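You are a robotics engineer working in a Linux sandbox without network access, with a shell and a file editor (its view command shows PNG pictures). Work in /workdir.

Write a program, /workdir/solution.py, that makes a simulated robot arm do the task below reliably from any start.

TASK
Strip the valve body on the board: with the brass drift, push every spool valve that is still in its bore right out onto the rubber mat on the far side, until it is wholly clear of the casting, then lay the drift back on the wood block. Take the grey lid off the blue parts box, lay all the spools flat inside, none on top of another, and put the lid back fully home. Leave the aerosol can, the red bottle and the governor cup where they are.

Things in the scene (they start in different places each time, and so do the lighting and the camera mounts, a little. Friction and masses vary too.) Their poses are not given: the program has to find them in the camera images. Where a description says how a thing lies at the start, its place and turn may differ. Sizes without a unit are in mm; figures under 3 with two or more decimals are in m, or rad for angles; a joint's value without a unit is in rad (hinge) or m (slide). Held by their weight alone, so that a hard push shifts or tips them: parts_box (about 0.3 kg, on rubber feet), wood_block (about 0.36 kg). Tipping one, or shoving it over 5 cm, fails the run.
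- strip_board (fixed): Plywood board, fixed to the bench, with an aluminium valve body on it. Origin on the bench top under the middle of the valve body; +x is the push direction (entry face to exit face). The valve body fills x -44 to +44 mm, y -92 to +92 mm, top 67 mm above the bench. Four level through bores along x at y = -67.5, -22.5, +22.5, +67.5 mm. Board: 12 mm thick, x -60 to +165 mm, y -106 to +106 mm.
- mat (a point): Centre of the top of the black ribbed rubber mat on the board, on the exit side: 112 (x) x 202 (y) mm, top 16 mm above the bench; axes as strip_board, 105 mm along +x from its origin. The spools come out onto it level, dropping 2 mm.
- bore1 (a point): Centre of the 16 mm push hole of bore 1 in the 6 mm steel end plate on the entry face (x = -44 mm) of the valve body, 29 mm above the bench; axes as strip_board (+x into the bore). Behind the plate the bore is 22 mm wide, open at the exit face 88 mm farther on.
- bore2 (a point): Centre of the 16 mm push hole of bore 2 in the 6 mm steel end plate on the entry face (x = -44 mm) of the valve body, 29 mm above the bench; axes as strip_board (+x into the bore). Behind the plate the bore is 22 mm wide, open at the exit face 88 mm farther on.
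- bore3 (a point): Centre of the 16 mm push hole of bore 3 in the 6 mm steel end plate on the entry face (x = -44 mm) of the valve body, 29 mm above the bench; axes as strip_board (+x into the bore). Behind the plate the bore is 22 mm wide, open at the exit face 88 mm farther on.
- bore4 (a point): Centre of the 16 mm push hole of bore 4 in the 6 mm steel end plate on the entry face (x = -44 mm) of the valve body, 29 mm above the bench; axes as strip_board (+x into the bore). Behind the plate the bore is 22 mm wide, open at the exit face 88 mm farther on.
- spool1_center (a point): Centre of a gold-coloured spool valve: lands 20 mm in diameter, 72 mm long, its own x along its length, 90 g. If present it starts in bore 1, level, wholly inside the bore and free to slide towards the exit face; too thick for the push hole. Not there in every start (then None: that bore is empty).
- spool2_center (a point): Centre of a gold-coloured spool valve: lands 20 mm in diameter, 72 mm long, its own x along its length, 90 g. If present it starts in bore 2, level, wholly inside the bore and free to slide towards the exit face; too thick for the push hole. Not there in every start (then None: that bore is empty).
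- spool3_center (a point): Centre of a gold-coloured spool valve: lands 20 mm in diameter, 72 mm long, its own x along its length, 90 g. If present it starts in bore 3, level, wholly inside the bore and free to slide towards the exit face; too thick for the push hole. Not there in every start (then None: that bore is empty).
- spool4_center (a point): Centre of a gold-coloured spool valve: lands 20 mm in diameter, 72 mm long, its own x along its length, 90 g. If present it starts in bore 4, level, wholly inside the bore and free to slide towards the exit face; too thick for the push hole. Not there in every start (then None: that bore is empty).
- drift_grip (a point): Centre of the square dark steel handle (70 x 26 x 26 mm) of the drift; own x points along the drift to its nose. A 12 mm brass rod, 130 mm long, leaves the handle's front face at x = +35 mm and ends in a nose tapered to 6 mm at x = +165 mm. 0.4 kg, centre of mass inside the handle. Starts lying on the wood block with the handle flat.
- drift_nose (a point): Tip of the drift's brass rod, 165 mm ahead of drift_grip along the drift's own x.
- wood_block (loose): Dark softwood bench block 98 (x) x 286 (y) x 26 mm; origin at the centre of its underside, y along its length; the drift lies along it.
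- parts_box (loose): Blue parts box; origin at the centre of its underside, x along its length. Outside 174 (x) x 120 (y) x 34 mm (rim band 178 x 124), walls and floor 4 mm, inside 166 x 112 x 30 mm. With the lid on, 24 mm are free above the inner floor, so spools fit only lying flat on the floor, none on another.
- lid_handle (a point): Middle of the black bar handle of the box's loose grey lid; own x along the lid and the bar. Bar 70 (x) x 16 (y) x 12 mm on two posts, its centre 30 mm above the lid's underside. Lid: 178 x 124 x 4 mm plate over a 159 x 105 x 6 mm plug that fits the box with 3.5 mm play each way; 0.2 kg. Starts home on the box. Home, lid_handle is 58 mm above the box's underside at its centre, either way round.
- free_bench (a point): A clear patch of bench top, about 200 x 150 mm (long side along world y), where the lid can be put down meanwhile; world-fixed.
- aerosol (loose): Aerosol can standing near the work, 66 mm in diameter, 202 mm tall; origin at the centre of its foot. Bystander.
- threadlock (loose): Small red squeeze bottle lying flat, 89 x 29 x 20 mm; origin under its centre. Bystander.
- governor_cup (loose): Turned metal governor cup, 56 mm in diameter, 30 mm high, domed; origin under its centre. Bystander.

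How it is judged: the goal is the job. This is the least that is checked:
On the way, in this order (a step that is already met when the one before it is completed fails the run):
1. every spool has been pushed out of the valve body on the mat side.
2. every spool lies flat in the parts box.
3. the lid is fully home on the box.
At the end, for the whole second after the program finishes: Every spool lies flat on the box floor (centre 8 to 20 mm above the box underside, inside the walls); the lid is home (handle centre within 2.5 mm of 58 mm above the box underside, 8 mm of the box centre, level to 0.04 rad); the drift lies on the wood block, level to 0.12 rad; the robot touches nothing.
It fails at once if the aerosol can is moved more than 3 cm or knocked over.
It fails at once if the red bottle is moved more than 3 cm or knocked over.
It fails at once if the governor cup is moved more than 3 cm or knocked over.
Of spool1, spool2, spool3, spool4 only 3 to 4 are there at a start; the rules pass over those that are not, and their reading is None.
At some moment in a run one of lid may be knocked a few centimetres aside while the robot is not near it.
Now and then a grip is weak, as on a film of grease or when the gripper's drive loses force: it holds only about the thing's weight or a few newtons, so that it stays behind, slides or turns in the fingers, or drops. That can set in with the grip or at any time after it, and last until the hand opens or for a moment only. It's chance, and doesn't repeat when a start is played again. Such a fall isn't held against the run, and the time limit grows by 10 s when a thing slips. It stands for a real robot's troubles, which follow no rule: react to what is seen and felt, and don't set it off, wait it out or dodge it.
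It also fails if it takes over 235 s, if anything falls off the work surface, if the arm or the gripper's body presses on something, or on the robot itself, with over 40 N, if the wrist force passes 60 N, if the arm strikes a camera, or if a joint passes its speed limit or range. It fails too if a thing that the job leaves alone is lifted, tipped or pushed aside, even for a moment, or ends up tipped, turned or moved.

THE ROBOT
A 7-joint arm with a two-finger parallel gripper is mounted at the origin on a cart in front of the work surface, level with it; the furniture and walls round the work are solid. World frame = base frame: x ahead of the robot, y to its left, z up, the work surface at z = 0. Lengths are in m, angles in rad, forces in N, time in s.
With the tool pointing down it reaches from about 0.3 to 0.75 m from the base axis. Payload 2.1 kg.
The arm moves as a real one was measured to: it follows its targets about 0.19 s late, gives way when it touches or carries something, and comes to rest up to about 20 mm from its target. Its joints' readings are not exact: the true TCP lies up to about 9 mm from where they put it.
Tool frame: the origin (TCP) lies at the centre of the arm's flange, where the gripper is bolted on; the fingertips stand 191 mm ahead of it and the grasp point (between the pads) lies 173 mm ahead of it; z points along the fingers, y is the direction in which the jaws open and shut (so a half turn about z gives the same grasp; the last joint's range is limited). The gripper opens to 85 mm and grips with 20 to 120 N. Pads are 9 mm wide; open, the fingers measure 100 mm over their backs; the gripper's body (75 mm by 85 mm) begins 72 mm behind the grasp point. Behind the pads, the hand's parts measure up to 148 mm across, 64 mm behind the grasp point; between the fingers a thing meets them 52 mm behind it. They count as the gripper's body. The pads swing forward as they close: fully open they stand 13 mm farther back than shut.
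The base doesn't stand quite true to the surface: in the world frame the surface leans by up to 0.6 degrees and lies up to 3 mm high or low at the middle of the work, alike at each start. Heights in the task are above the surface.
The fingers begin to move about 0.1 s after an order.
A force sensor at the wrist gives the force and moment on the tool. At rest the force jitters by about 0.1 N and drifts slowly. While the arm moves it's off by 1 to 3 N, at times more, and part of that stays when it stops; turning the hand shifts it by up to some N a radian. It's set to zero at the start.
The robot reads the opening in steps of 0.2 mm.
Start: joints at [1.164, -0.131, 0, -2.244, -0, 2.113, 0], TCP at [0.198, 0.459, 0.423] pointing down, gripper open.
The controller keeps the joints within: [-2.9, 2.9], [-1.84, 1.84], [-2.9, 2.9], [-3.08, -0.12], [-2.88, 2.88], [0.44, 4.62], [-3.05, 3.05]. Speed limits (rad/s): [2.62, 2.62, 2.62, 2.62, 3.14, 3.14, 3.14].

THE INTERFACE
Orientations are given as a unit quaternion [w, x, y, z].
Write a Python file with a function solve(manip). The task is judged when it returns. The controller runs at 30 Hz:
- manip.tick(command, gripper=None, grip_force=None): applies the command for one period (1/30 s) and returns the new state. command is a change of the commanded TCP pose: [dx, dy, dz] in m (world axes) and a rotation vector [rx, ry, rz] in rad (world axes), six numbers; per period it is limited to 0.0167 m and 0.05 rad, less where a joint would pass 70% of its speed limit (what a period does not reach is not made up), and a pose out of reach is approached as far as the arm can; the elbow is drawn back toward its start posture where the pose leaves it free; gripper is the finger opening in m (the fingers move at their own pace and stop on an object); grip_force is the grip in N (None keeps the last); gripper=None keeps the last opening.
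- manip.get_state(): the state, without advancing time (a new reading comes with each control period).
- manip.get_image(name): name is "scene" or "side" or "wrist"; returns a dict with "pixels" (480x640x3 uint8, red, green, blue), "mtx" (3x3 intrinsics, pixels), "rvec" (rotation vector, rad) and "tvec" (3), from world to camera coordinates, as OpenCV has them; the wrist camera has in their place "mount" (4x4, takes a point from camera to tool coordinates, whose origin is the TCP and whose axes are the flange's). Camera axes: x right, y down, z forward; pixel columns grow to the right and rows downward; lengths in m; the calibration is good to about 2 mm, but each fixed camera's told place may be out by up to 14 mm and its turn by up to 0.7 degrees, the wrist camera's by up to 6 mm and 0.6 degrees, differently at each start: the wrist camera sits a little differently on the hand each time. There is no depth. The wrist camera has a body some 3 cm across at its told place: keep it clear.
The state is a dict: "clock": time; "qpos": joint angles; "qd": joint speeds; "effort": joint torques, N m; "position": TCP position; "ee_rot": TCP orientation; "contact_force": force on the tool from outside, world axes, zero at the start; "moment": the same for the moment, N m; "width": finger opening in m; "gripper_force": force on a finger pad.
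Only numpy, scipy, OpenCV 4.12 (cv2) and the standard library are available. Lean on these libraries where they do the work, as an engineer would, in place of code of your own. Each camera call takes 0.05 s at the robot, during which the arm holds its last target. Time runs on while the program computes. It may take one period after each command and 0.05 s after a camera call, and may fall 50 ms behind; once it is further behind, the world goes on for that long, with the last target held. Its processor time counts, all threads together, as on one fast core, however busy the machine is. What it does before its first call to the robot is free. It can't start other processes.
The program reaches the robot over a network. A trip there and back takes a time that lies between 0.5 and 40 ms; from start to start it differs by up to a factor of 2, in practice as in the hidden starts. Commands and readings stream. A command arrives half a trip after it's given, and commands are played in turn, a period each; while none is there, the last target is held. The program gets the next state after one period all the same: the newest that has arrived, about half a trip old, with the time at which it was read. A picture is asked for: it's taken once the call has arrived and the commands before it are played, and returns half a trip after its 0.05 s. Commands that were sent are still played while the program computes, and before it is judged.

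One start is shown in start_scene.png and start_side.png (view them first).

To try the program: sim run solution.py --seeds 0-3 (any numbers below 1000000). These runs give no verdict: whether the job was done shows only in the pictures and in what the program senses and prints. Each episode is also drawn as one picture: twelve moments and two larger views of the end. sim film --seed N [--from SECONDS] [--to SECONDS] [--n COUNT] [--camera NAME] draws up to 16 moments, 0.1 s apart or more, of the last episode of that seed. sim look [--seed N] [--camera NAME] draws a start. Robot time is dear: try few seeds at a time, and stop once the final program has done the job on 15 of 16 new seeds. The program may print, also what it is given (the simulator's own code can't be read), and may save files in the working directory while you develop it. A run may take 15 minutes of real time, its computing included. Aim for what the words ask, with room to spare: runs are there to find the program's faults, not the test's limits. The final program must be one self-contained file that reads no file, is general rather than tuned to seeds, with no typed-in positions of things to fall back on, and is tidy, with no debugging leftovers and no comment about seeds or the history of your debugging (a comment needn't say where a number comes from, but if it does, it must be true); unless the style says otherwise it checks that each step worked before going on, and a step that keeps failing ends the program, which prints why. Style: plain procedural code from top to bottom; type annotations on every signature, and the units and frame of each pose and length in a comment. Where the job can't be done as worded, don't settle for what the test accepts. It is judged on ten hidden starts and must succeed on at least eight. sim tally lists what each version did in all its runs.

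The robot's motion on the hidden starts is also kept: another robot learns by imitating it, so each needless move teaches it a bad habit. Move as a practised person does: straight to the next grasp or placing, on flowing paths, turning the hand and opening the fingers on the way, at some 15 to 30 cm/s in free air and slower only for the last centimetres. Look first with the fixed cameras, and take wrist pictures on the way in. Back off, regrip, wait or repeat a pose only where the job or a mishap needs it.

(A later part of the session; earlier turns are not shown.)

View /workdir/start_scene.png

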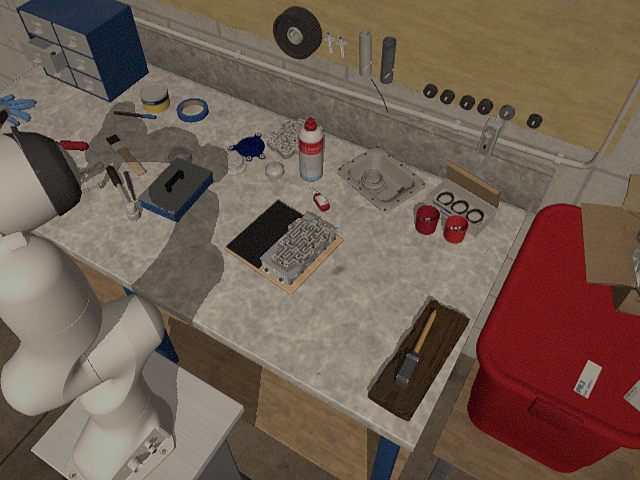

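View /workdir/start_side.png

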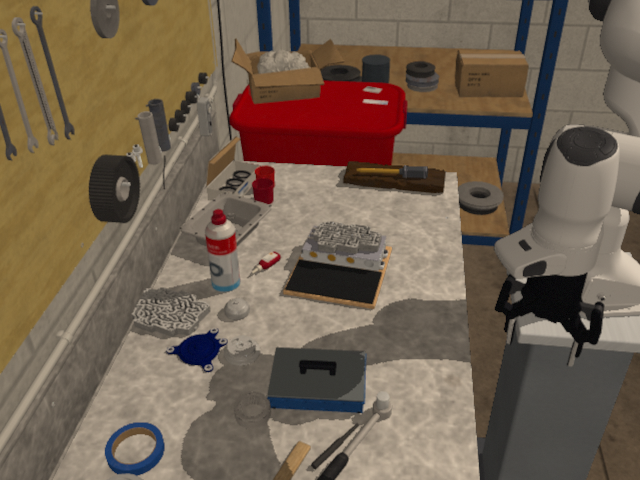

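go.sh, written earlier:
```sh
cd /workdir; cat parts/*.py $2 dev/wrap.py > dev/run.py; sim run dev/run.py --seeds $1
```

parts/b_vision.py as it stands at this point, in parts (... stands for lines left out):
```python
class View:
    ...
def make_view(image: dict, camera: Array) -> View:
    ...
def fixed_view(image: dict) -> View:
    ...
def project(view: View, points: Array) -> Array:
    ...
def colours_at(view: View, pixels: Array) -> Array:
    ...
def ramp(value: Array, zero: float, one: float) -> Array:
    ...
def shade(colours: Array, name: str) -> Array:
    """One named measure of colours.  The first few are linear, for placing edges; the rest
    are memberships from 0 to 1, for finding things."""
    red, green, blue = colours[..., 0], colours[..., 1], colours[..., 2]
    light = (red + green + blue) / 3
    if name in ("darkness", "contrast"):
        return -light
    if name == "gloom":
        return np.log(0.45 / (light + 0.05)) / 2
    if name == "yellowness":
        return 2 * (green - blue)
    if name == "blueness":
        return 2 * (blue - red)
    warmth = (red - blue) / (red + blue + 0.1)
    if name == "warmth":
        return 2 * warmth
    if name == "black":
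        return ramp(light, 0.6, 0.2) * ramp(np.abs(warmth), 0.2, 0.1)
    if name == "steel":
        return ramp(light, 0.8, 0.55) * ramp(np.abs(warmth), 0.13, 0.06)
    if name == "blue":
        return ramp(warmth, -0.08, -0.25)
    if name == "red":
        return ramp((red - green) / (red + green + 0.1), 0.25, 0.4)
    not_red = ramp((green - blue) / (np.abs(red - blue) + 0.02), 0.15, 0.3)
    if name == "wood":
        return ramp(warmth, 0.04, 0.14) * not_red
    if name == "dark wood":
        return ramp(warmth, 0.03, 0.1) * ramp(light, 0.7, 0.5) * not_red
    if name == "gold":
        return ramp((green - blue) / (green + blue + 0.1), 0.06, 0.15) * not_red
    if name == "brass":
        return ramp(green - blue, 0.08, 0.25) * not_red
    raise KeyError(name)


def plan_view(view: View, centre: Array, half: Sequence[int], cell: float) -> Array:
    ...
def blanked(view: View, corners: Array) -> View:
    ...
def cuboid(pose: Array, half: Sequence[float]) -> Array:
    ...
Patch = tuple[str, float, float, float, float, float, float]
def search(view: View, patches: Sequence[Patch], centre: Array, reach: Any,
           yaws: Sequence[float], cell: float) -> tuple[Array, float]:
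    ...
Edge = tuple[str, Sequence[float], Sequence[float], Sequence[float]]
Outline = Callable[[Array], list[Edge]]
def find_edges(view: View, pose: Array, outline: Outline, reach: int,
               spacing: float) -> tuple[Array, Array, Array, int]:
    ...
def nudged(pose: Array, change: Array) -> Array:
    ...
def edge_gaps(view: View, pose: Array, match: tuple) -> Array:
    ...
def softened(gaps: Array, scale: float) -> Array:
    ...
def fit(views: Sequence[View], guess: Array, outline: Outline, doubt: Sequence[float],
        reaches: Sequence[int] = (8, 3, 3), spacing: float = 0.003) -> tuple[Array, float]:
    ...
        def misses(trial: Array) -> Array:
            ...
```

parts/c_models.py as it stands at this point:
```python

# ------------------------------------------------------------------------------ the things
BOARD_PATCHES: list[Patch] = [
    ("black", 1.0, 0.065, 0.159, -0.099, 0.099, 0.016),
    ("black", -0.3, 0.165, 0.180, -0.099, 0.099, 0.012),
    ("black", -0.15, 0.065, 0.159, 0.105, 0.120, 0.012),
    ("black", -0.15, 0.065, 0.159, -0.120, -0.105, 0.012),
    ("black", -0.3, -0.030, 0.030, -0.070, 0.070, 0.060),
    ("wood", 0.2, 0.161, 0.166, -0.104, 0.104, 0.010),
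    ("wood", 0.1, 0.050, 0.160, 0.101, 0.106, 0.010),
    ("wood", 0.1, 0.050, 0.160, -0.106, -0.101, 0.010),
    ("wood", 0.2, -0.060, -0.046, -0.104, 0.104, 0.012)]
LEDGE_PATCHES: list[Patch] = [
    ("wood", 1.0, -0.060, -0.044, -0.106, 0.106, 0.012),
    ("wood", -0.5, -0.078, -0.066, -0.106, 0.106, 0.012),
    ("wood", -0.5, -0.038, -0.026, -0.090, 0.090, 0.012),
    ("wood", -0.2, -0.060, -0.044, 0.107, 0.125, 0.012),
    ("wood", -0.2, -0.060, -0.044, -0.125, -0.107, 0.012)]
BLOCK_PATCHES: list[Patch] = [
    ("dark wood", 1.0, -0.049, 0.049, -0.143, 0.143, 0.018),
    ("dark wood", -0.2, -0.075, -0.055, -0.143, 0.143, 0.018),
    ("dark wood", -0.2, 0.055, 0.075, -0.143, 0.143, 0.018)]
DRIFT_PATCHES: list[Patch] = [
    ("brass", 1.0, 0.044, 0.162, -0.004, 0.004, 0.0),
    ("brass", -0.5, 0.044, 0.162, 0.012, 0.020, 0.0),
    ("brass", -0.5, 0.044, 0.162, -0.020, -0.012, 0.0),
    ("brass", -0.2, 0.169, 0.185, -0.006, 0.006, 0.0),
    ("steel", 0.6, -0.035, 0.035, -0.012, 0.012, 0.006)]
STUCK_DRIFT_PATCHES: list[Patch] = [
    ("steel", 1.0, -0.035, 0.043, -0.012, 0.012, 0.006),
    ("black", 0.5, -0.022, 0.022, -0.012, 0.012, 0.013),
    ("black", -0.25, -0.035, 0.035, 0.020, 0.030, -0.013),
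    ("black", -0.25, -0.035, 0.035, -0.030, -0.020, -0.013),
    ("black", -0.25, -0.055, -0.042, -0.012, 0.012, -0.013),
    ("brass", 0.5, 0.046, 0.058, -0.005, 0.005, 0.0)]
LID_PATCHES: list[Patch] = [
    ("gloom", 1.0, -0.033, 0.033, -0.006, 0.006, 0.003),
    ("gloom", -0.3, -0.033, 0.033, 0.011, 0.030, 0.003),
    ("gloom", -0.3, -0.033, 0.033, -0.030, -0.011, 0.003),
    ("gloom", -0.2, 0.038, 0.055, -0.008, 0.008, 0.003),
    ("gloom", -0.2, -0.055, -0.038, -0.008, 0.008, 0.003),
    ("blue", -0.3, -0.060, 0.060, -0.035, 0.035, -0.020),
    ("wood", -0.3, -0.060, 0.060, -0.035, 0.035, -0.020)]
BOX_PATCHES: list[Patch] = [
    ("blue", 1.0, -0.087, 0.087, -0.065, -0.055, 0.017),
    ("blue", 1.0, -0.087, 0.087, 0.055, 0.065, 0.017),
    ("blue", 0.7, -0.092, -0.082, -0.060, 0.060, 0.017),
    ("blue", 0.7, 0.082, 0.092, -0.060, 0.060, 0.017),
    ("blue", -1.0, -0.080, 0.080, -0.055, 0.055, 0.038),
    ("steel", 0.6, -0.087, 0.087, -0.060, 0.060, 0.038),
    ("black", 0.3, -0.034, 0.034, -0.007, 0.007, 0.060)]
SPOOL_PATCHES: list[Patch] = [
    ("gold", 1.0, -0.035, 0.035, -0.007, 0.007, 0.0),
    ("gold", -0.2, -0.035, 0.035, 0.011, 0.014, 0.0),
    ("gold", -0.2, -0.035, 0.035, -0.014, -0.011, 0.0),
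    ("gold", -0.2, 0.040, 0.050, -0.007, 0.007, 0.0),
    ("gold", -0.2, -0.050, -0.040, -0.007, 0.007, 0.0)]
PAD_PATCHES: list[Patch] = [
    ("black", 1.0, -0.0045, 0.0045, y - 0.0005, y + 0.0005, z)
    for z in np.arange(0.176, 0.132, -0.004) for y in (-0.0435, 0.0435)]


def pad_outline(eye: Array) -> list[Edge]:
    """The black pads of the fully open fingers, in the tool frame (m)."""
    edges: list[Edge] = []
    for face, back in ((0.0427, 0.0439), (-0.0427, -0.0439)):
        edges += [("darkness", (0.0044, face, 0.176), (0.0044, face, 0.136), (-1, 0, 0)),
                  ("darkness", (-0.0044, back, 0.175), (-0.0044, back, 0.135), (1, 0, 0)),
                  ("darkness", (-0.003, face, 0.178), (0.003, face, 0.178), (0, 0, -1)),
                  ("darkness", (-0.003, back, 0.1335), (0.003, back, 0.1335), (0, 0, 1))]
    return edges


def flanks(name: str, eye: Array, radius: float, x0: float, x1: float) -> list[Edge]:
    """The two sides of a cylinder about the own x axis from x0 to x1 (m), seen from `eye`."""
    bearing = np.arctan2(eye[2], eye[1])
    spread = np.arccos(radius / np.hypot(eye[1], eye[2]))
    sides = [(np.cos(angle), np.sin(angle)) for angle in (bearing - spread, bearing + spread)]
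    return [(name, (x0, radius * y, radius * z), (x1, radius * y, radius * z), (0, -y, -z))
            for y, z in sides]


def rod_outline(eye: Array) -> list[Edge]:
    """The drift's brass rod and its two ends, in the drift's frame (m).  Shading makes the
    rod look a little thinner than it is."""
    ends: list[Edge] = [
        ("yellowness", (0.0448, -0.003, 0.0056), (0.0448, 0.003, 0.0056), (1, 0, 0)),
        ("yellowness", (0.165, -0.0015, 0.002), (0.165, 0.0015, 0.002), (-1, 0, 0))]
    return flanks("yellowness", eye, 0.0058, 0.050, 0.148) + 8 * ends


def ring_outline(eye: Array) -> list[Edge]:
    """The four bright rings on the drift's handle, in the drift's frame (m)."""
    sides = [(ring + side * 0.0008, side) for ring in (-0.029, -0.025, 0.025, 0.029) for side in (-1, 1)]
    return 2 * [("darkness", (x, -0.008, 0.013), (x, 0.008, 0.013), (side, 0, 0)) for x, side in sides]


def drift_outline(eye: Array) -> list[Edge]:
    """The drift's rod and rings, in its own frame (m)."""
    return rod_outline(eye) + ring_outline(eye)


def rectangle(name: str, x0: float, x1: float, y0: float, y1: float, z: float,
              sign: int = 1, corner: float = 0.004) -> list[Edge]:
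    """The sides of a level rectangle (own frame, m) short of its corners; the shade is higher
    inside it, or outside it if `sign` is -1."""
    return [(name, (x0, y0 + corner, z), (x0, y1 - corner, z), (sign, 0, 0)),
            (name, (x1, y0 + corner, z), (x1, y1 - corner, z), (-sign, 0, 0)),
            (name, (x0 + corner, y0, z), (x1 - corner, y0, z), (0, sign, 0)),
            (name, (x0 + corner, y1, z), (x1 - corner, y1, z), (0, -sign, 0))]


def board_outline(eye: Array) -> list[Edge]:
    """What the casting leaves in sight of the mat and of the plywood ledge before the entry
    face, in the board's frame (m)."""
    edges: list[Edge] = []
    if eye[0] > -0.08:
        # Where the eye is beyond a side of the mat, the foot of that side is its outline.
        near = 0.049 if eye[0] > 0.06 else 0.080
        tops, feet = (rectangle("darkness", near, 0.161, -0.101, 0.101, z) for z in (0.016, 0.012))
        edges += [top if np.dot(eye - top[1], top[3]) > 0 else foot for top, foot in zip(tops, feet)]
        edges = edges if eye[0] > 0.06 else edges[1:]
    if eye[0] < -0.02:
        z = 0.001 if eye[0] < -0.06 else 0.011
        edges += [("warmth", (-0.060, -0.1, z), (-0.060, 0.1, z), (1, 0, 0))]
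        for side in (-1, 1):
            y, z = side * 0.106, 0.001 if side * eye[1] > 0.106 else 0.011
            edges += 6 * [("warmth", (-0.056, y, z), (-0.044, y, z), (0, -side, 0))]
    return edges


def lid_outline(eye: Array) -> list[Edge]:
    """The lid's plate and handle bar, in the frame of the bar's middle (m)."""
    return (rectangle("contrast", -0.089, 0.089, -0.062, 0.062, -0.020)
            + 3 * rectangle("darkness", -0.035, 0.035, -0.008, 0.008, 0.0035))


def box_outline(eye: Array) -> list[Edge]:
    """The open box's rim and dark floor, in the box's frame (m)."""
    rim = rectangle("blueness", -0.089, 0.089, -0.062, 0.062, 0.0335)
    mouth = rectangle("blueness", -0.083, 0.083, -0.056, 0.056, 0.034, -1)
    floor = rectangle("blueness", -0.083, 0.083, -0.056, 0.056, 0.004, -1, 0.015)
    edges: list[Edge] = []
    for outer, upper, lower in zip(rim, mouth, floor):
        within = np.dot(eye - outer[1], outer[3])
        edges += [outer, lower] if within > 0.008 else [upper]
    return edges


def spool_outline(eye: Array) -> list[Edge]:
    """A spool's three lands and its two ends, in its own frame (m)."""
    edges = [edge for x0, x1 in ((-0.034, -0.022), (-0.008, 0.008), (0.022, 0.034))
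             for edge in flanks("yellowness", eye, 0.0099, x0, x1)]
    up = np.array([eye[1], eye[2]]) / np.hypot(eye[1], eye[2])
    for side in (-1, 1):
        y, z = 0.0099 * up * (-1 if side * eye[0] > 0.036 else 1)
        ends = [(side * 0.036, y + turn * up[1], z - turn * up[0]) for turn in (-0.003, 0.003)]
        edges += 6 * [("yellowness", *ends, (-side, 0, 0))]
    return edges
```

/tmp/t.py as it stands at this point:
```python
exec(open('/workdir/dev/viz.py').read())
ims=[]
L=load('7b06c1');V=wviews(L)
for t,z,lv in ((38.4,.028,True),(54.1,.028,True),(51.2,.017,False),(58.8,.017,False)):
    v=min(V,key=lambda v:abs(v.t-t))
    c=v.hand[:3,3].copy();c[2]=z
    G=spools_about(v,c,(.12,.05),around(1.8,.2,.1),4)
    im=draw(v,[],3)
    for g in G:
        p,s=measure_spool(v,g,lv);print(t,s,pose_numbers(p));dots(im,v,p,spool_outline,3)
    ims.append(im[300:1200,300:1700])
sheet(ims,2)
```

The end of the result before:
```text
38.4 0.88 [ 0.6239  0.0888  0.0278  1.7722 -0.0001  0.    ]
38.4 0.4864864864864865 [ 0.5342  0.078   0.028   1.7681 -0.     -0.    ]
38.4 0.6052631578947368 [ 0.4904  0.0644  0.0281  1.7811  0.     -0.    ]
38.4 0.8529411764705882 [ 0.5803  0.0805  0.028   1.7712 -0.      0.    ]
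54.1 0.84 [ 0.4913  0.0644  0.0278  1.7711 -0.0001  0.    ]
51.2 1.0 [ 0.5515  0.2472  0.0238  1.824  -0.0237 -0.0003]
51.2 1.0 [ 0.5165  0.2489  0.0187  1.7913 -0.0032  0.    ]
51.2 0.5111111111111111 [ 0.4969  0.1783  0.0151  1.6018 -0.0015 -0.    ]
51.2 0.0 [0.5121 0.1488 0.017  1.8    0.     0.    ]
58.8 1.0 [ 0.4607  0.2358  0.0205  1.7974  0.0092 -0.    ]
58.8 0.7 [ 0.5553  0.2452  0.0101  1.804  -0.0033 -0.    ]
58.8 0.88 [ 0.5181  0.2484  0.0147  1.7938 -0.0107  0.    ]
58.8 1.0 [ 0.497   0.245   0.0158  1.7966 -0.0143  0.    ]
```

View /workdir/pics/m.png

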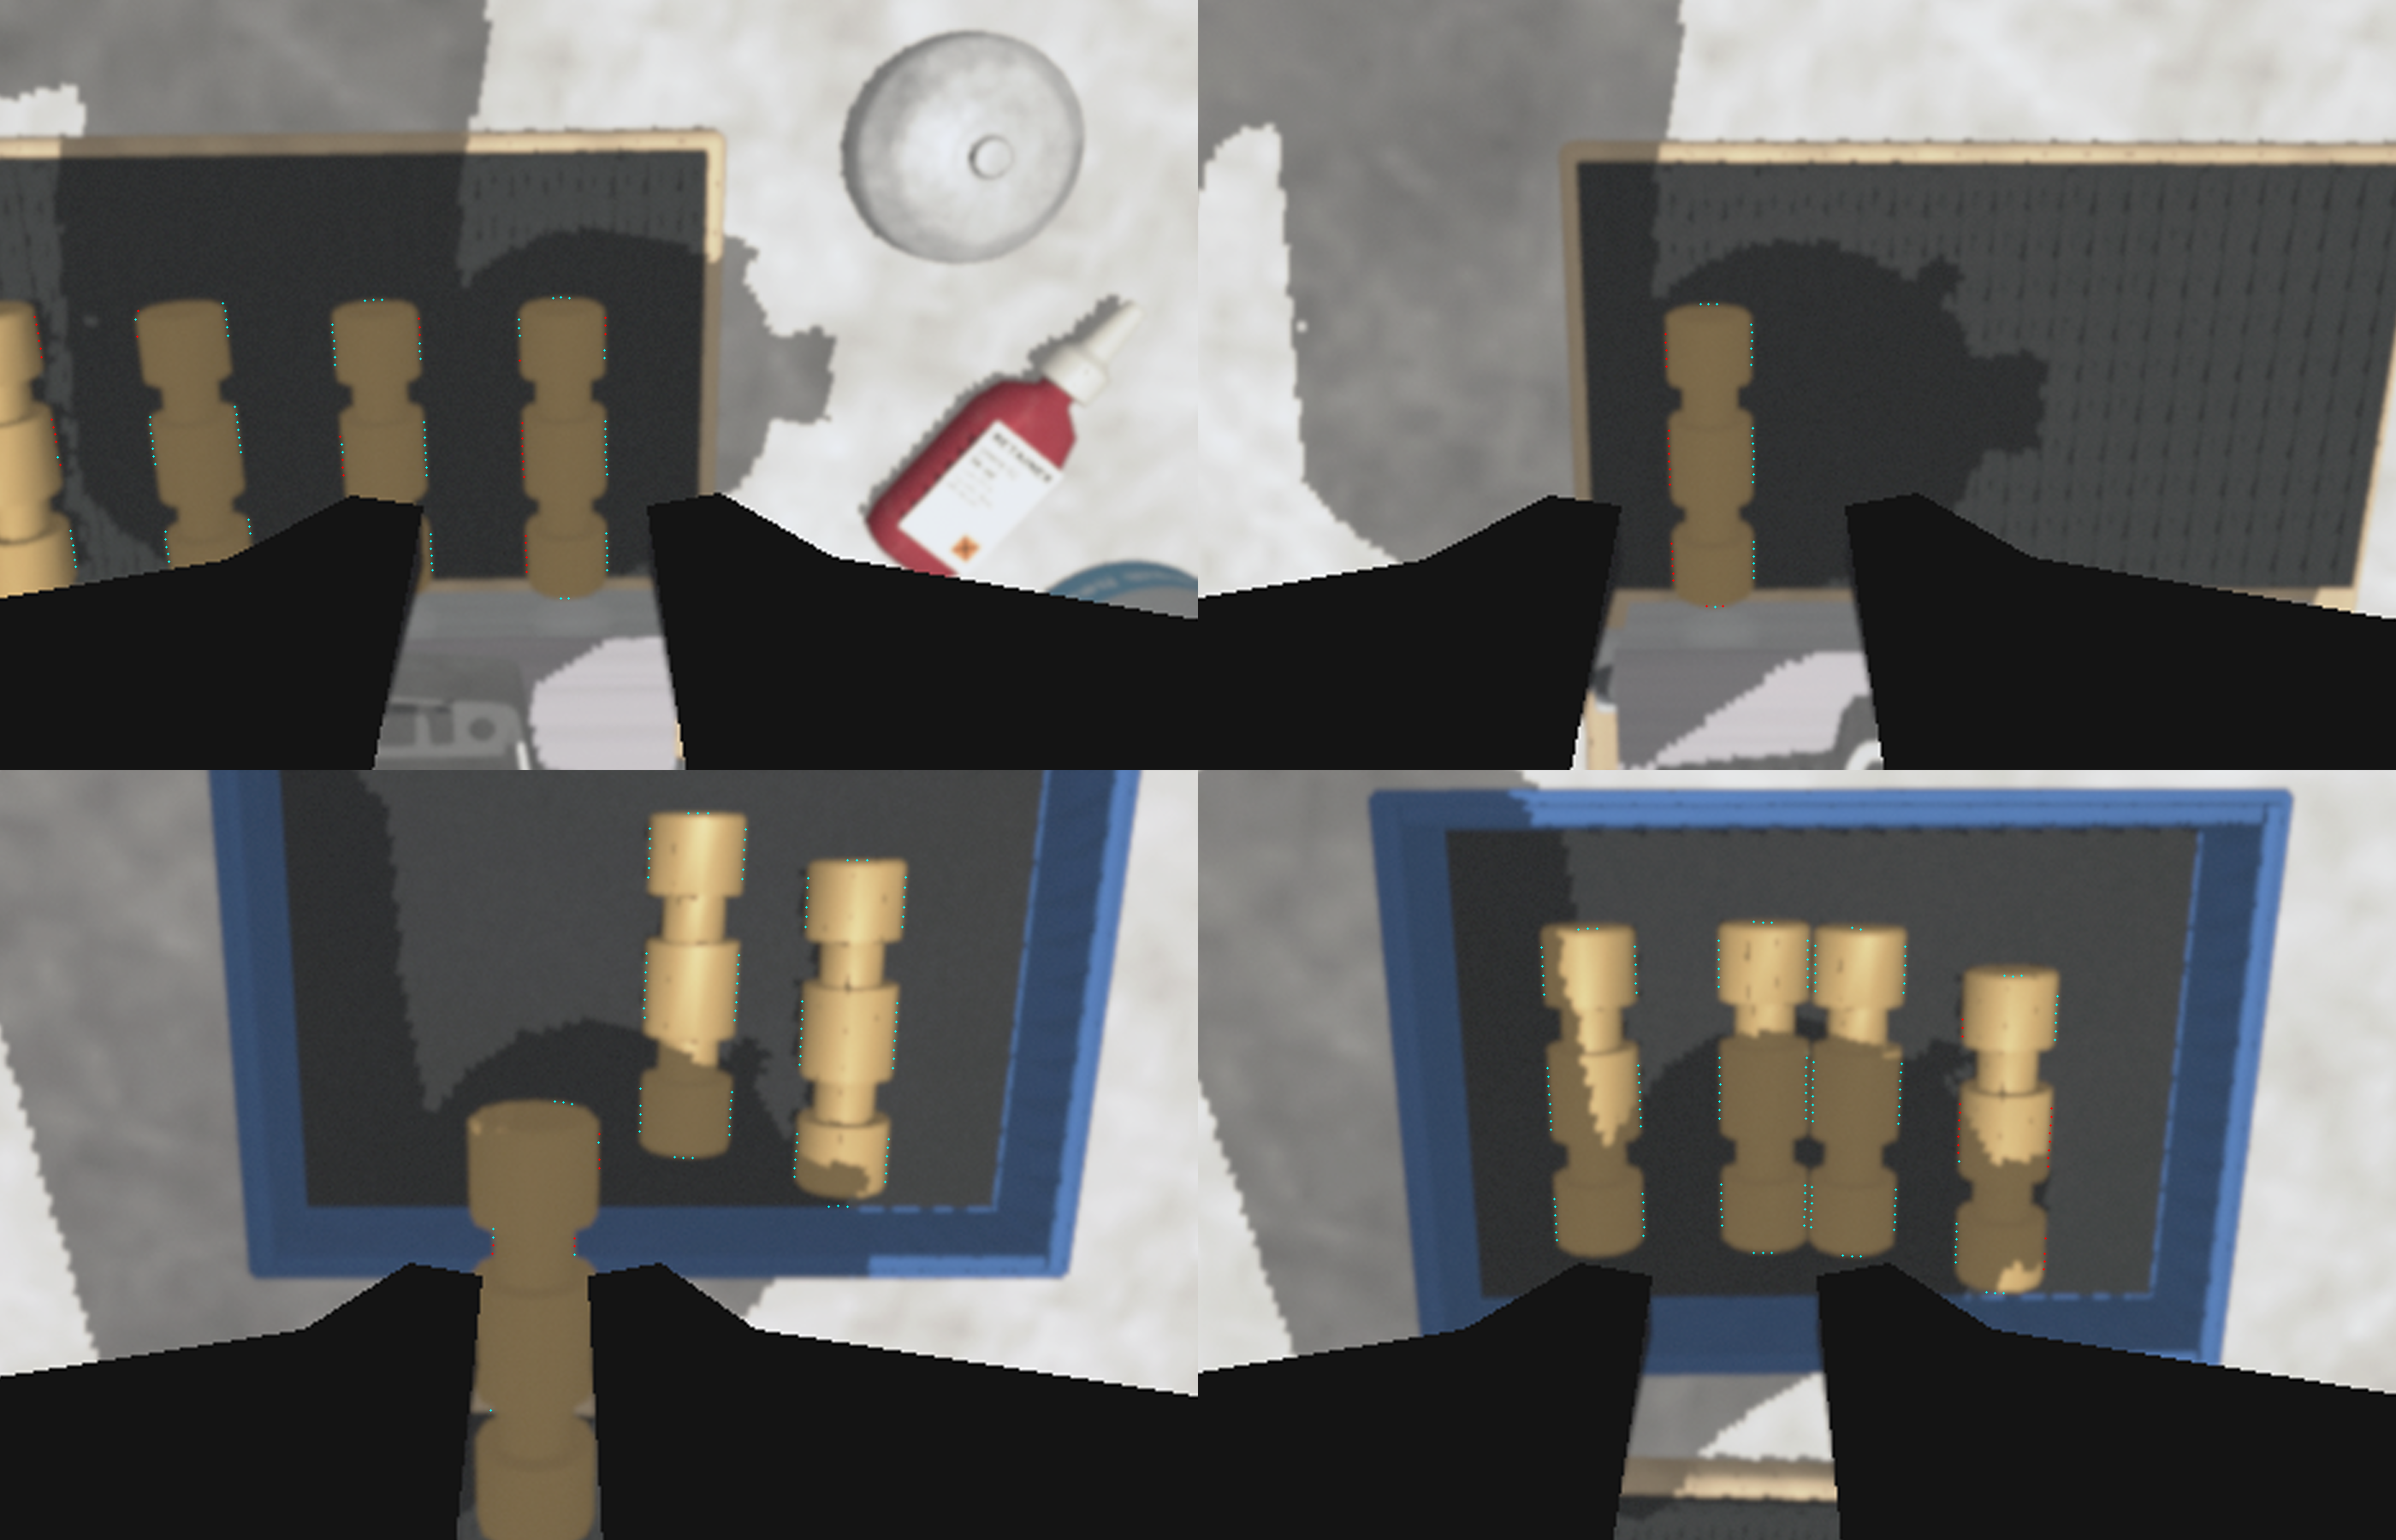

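```bash
cd /workdir; export OPENBLAS_NUM_THREADS=1; python3 - <<'E'
exec(open('dev/ed.py').read())
ed('b_vision.py','return 2 * (green - blue)','return 2 * np.maximum(green - blue, -0.03)')
ed('c_models.py','eye, 0.0099, x0','eye, 0.0102, x0')
E
python3 /tmp/t.py
cat > dev/h_drift.py <<'E'
import os
# (load, nth grasp) -> seconds after the grasp
DROPS=__DROPS__
_S={'n':{},'t':None,'was':0}
def HOOK(arm,g,f):
    t=arm.state['clock']
    if arm.load and _S['was']!=arm.load: _S['n'][arm.load]=_S['n'].get(arm.load,0)+1;_S['t']=t
    _S['was']=arm.load
    k=(arm.load,_S['n'].get(arm.load))
    if k in DROPS and 0<t-_S['t']-DROPS[k]<0.3:
        return {3.9:0.036,2.0:0.026,0.9:0.03}[arm.load],f
    return g,f
E
cat > dev/inj.sh <<'E'
cd /workdir; sed "s/__DROPS__/$2/" dev/h_drift.py > /tmp/h.py; bash dev/go.sh $1 /tmp/h.py | grep -v ' cal '
E
bash dev/inj.sh 0 '{(3.9,1):1.6,(3.9,2):4.9,(2.0,1):1.2,(0.9,1):0.75,(2.0,3):1.3}'
```

```text
38.4 1.0 [ 0.6238  0.0887  0.0277  1.7673 -0.0001  0.    ]
38.4 0.4864864864864865 [ 0.5342  0.078   0.028   1.7718 -0.     -0.    ]
38.4 1.0 [ 0.4905  0.0644  0.028   1.7732  0.     -0.    ]
38.4 1.0 [ 0.5802  0.0804  0.028   1.7639  0.     -0.    ]
54.1 1.0 [ 0.4911  0.0644  0.0277  1.7699 -0.0001  0.    ]
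51.2 1.0 [ 0.5532  0.2474  0.0175  1.8249 -0.0267 -0.0003]
51.2 0.76 [ 0.5176  0.2475  0.0131  1.7877  0.0199 -0.0001]
51.2 0.4888888888888889 [ 0.4975  0.1782  0.0145  1.6258 -0.0034 -0.    ]
51.2 0.0 [0.5121 0.1488 0.017  1.8    0.     0.    ]
58.8 1.0 [ 0.4599  0.2351  0.0137  1.7982  0.0107 -0.    ]
58.8 1.0 [0.5531 0.248  0.0163 1.8146 0.0163 0.0001]
58.8 0.72 [ 0.5181  0.2484  0.0144  1.8044 -0.0002 -0.    ]
58.8 0.76 [ 0.4981  0.2411  0.0056  1.7959 -0.0003  0.    ]
seed 0: ran (72.31 s, 5.47 s of it while the program computed)
  peaks (forces smoothed over 0.04 s; joint_speed as a share of its limit): {'wrist_N': 15.85, 'joint_speed': 0.38}
  printed:
    0 bores [-0.04  0.78  0.84  0.93]
    3.6 sight 0.97 [ -3.6791 -16.4649   3.4989  37.1925   0.3323  -7.4925]
    3.8 sight 1.0 [-0.171   3.3782  0.0979  5.2456  0.1655 -0.9007]
    4.6 drift high 0.847457627118644 [ 0.5895 -0.3377  0.0399  2.992   0.0034 -0.002 ]
    5.1 drift low 0.7542372881355932 [-0.2675 -0.0808  0.0395  1.6199 -0.0001 -0.0001]
    6.5 grasp 0.021291 [0.5296 0.329  2.0138]
    6.5 held 0.9081632653061225 [-0.018  -0.0001 -0.0104 -0.007  -0.0003  0.    ]
    6.5 rings 1.0 [435.1 318.3]
    the drift is not where it should be; looking for it
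    9.1 fallen 0.8919907212257385 [ 0.5936 -0.343   0.0255  3.0184  0.      0.    ]
    9.1   fit 0.8220338983050848 [ 0.5916 -0.3411  0.0398  3.0061 -0.0059  0.0002]
    10.4 drift high 0.8728813559322034 [ 0.5913 -0.3399  0.0401  3.0078  0.0036 -0.0018]
    10.9 drift low 0.9322033898305084 [-0.2692 -0.0829  0.0388  1.6277 -0.0001  0.    ]
    12.3 grasp 0.021442000000000003 [ 0.3749 -0.5393  2.1404]
    12.3 held 0.8571428571428571 [-0.0175  0.0004 -0.0101  0.0028 -0.0004 -0.    ]
    12.3 rings 1.0 [434.6 317.5]
    14.7 rings 1.0 [434.9 317.8]
    14.7 sight 0.92 [-3.5995  4.8575 -4.333  -2.3918 -0.6074 -0.2593]
    14.7 pitches [0.0795 0.0795 0.0795 0.025  0.025  0.025 ]
    15.8 rings 1.0 [434.8 317.7]
    18.0 push [-0.0225  0.0293] 0.0906681849258076 [-2.973  -2.8025  6.2184] [-0.0009  0.0069 -0.0035]
    18.0 rings 0.22 [435.8 319.2]
    19.1 hanging? 0.7115384615384616
    23.6 down [-1.2285  0.2468  1.5416] [0.2431 3.3697 0.2084]
    24.6 laid 0.42 [ 0.0008  0.0009 -0.0023 -0.0203  0.0327 -0.0002]
    the drift is not where it should be; looking for it
    26.3 fallen 0.7692532539367676 [ 0.5751 -0.3427  0.0237  3.0984  0.      0.    ]
    26.3 stuck 0.6892341375350952 [-0.2491  0.039   0.0223 -0.06    0.0031  0.0002]
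    27.6 drift high 0.3135593220338983 [ 0.5728 -0.341   0.019   3.1162  0.102  -0.0038]
    28.2 drift low 0.423728813559322 [-0.2789 -0.0701  0.0212  1.7338  0.0875 -0.001 ]
    29.0 stopped [-2.6223  0.9541  7.8264] 0.013371437197511632
    29.6 grasp 0.0 [ 4.4915 -1.9165 17.8462]
    the drift is not where it should be; looking for it
    31.7 fallen 0.7932762503623962 [ 0.5793 -0.3509  0.0237 -3.1416  0.      0.    ]
    31.7 stuck 0.6742233037948608 [-0.2491  0.039   0.0223  0.      0.0031  0.0004]
    33.0 drift high 0.5932203389830508 [ 0.581  -0.3481  0.0218 -3.1075  0.1303 -0.0004]
    33.6 drift low 0.8813559322033898 [-0.284  -0.0808  0.0222  1.7912  0.088   0.0021]
    34.5 stopped [-2.6724  1.4446  7.6958] 0.012573468193608786
    35.1 grasp 0.0 [ 5.0887 -0.1623 16.9387]
    the drift is not where it should be; looking for it
    37.2 fallen 0.775371789932251 [ 0.5788 -0.353   0.0237 -3.1416  0.      0.    ]
    37.2 stuck 0.6399673223495483 [-0.2486  0.036   0.0223 -0.06    0.0031  0.0002]
    38.7 drift high 0.423728813559322 [ 0.5798 -0.3511  0.02   -3.1333  0.0951 -0.0018]
    39.3 drift low 0.576271186440678 [-0.2873 -0.0792  0.0221  1.7687  0.0846  0.0011]
    40.1 stopped [-2.1381  0.5101  7.2113] 0.012597572083960177
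    40.7 grasp 0.0 [ 5.0239  0.1414 16.8997]
    the drift is not where it should be; looking for it
    42.9 fallen 0.7779454588890076 [ 0.5817 -0.3559  0.0237 -3.1416  0.      0.    ]
    42.9 stuck 0.6194959878921509 [-0.0509 -0.039   0.0217  0.06    0.0031  0.0006]
    44.4 drift high 0.8983050847457628 [ 0.5886 -0.3551  0.0233  3.1344  0.1023 -0.0001]
    45.0 drift low 0.9152542372881356 [-0.2903 -0.0866  0.0219  1.7535  0.088   0.0029]
    45.8 stopped [-3.2153  1.1043  8.1883] 0.012614165600294203
    46.4 grasp 0.0 [ 4.9234 -0.009  17.163 ]
    the drift is not where it should be; looking for it
    48.5 fallen 0.7581614851951599 [ 0.5883 -0.3602  0.0237  3.0984  0.      0.    ]
    48.5 stuck 0.6218480467796326 [-0.2491  0.039   0.0223 -0.06    0.0031  0.0002]
    50.0 drift high 0.8813559322033898 [ 0.5904 -0.3585  0.0234  3.1072  0.1015 -0.0012]
    50.6 drift low 0.8983050847457628 [-0.2934 -0.0891  0.0218  1.7258  0.0886  0.0018]
    51.4 stopped [-2.5853  1.249   7.7592] 0.012851572003853236
    52.0 grasp 0.0 [ 5.0597 -0.0824 17.3063]
    the drift is not where it should be; looking for it
    54.1 fallen 0.735957145690918 [ 0.5902 -0.3637  0.0237  3.0984  0.      0.    ]
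    54.1 stuck 0.6217800974845886 [-0.2491  0.039   0.0223 -0.06    0.0031  0.0002]
    55.6 drift high 0.3050847457627119 [ 0.5807 -0.3613  0.0188  3.0958  0.0983 -0.0027]
    56.2 drift low 0.3050847457627119 [-0.2977 -0.0803  0.0201  1.7131  0.0738  0.0001]
    57.0 stopped [-2.3096  1.3414  7.1694] 0.014210582858412459
    57.6 grasp 0.0 [ 5.5475  0.3451 18.661 ]
    the drift is not where it should be; looking for it
    59.7 fallen 0.7965315580368042 [ 0.5907 -0.3663  0.0236  3.0184  0.      0.    ]
    59.7 stuck 0.621245801448822 [-0.052  -0.0331  0.0217  0.06    0.0031  0.0006]
    61.0 drift high 0.2966101694915254 [ 0.5809 -0.363   0.0181  3.0524  0.0822 -0.0002]
    61.5 drift low 0.3050847457627119 [-0.2993 -0.0808  0.0194  1.6702  0.0691  0.0027]
    62.3 stopped [-2.9229  1.2738  8.0169] 0.014794057228975047
    62.9 grasp 0.0 [ 5.3656  0.4133 19.2704]
    the drift is not where it should be; looking for it
    65.0 fallen 0.8108069896697998 [ 0.5909 -0.363   0.0236  2.9384  0.      0.    ]
    65.0   fit 0.9830508474576272 [ 0.5954 -0.3643  0.0124  2.9527  0.0023  0.0001]
    66.4 drift high 0.9830508474576272 [ 0.595  -0.3642  0.0126  2.9519  0.0035  0.    ]
    67.0 drift low 0.9915254237288136 [-0.2979 -0.0945  0.0135  1.5699  0.0022  0.0032]
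    67.7 stopped [-2.703   0.7827  8.1145] 0.019498541945250136
    68.2 grasp 0.0 [ 4.999   0.0881 23.8865]
    the drift is not where it should be; looking for it
    70.4 fallen 0.790310800075531 [ 0.5897 -0.3742  0.0238  3.0184  0.      0.    ]
    70.4 stuck 0.6583767533302307 [-0.2486  0.036   0.0223 -0.06    0.0026  0.0004]
    stopped: the drift keeps slipping or cannot be grasped
    log 092a4d
seed 0 drawn, picture: /workdir/pics/film_19_0.png
1 run
```

```bash
cd /workdir; export OPENBLAS_NUM_THREADS=1; sim film --seed 0 --from 17 --to 25 --n 16 --camera scene; cat > /tmp/t.py <<'E'
exec(open('/workdir/dev/viz.py').read())
L=load('092a4d');V=wviews(L)
sheet([draw(v,[],1) for v in V if 15<v.t<34 or 64<v.t<68][:12],4)
curves(L,6,25)
E
python3 /tmp/t.py
```

View /workdir/pics/m.png

View /workdir/pics/m2.png

```text
picture: /workdir/pics/part_0_0.png
```

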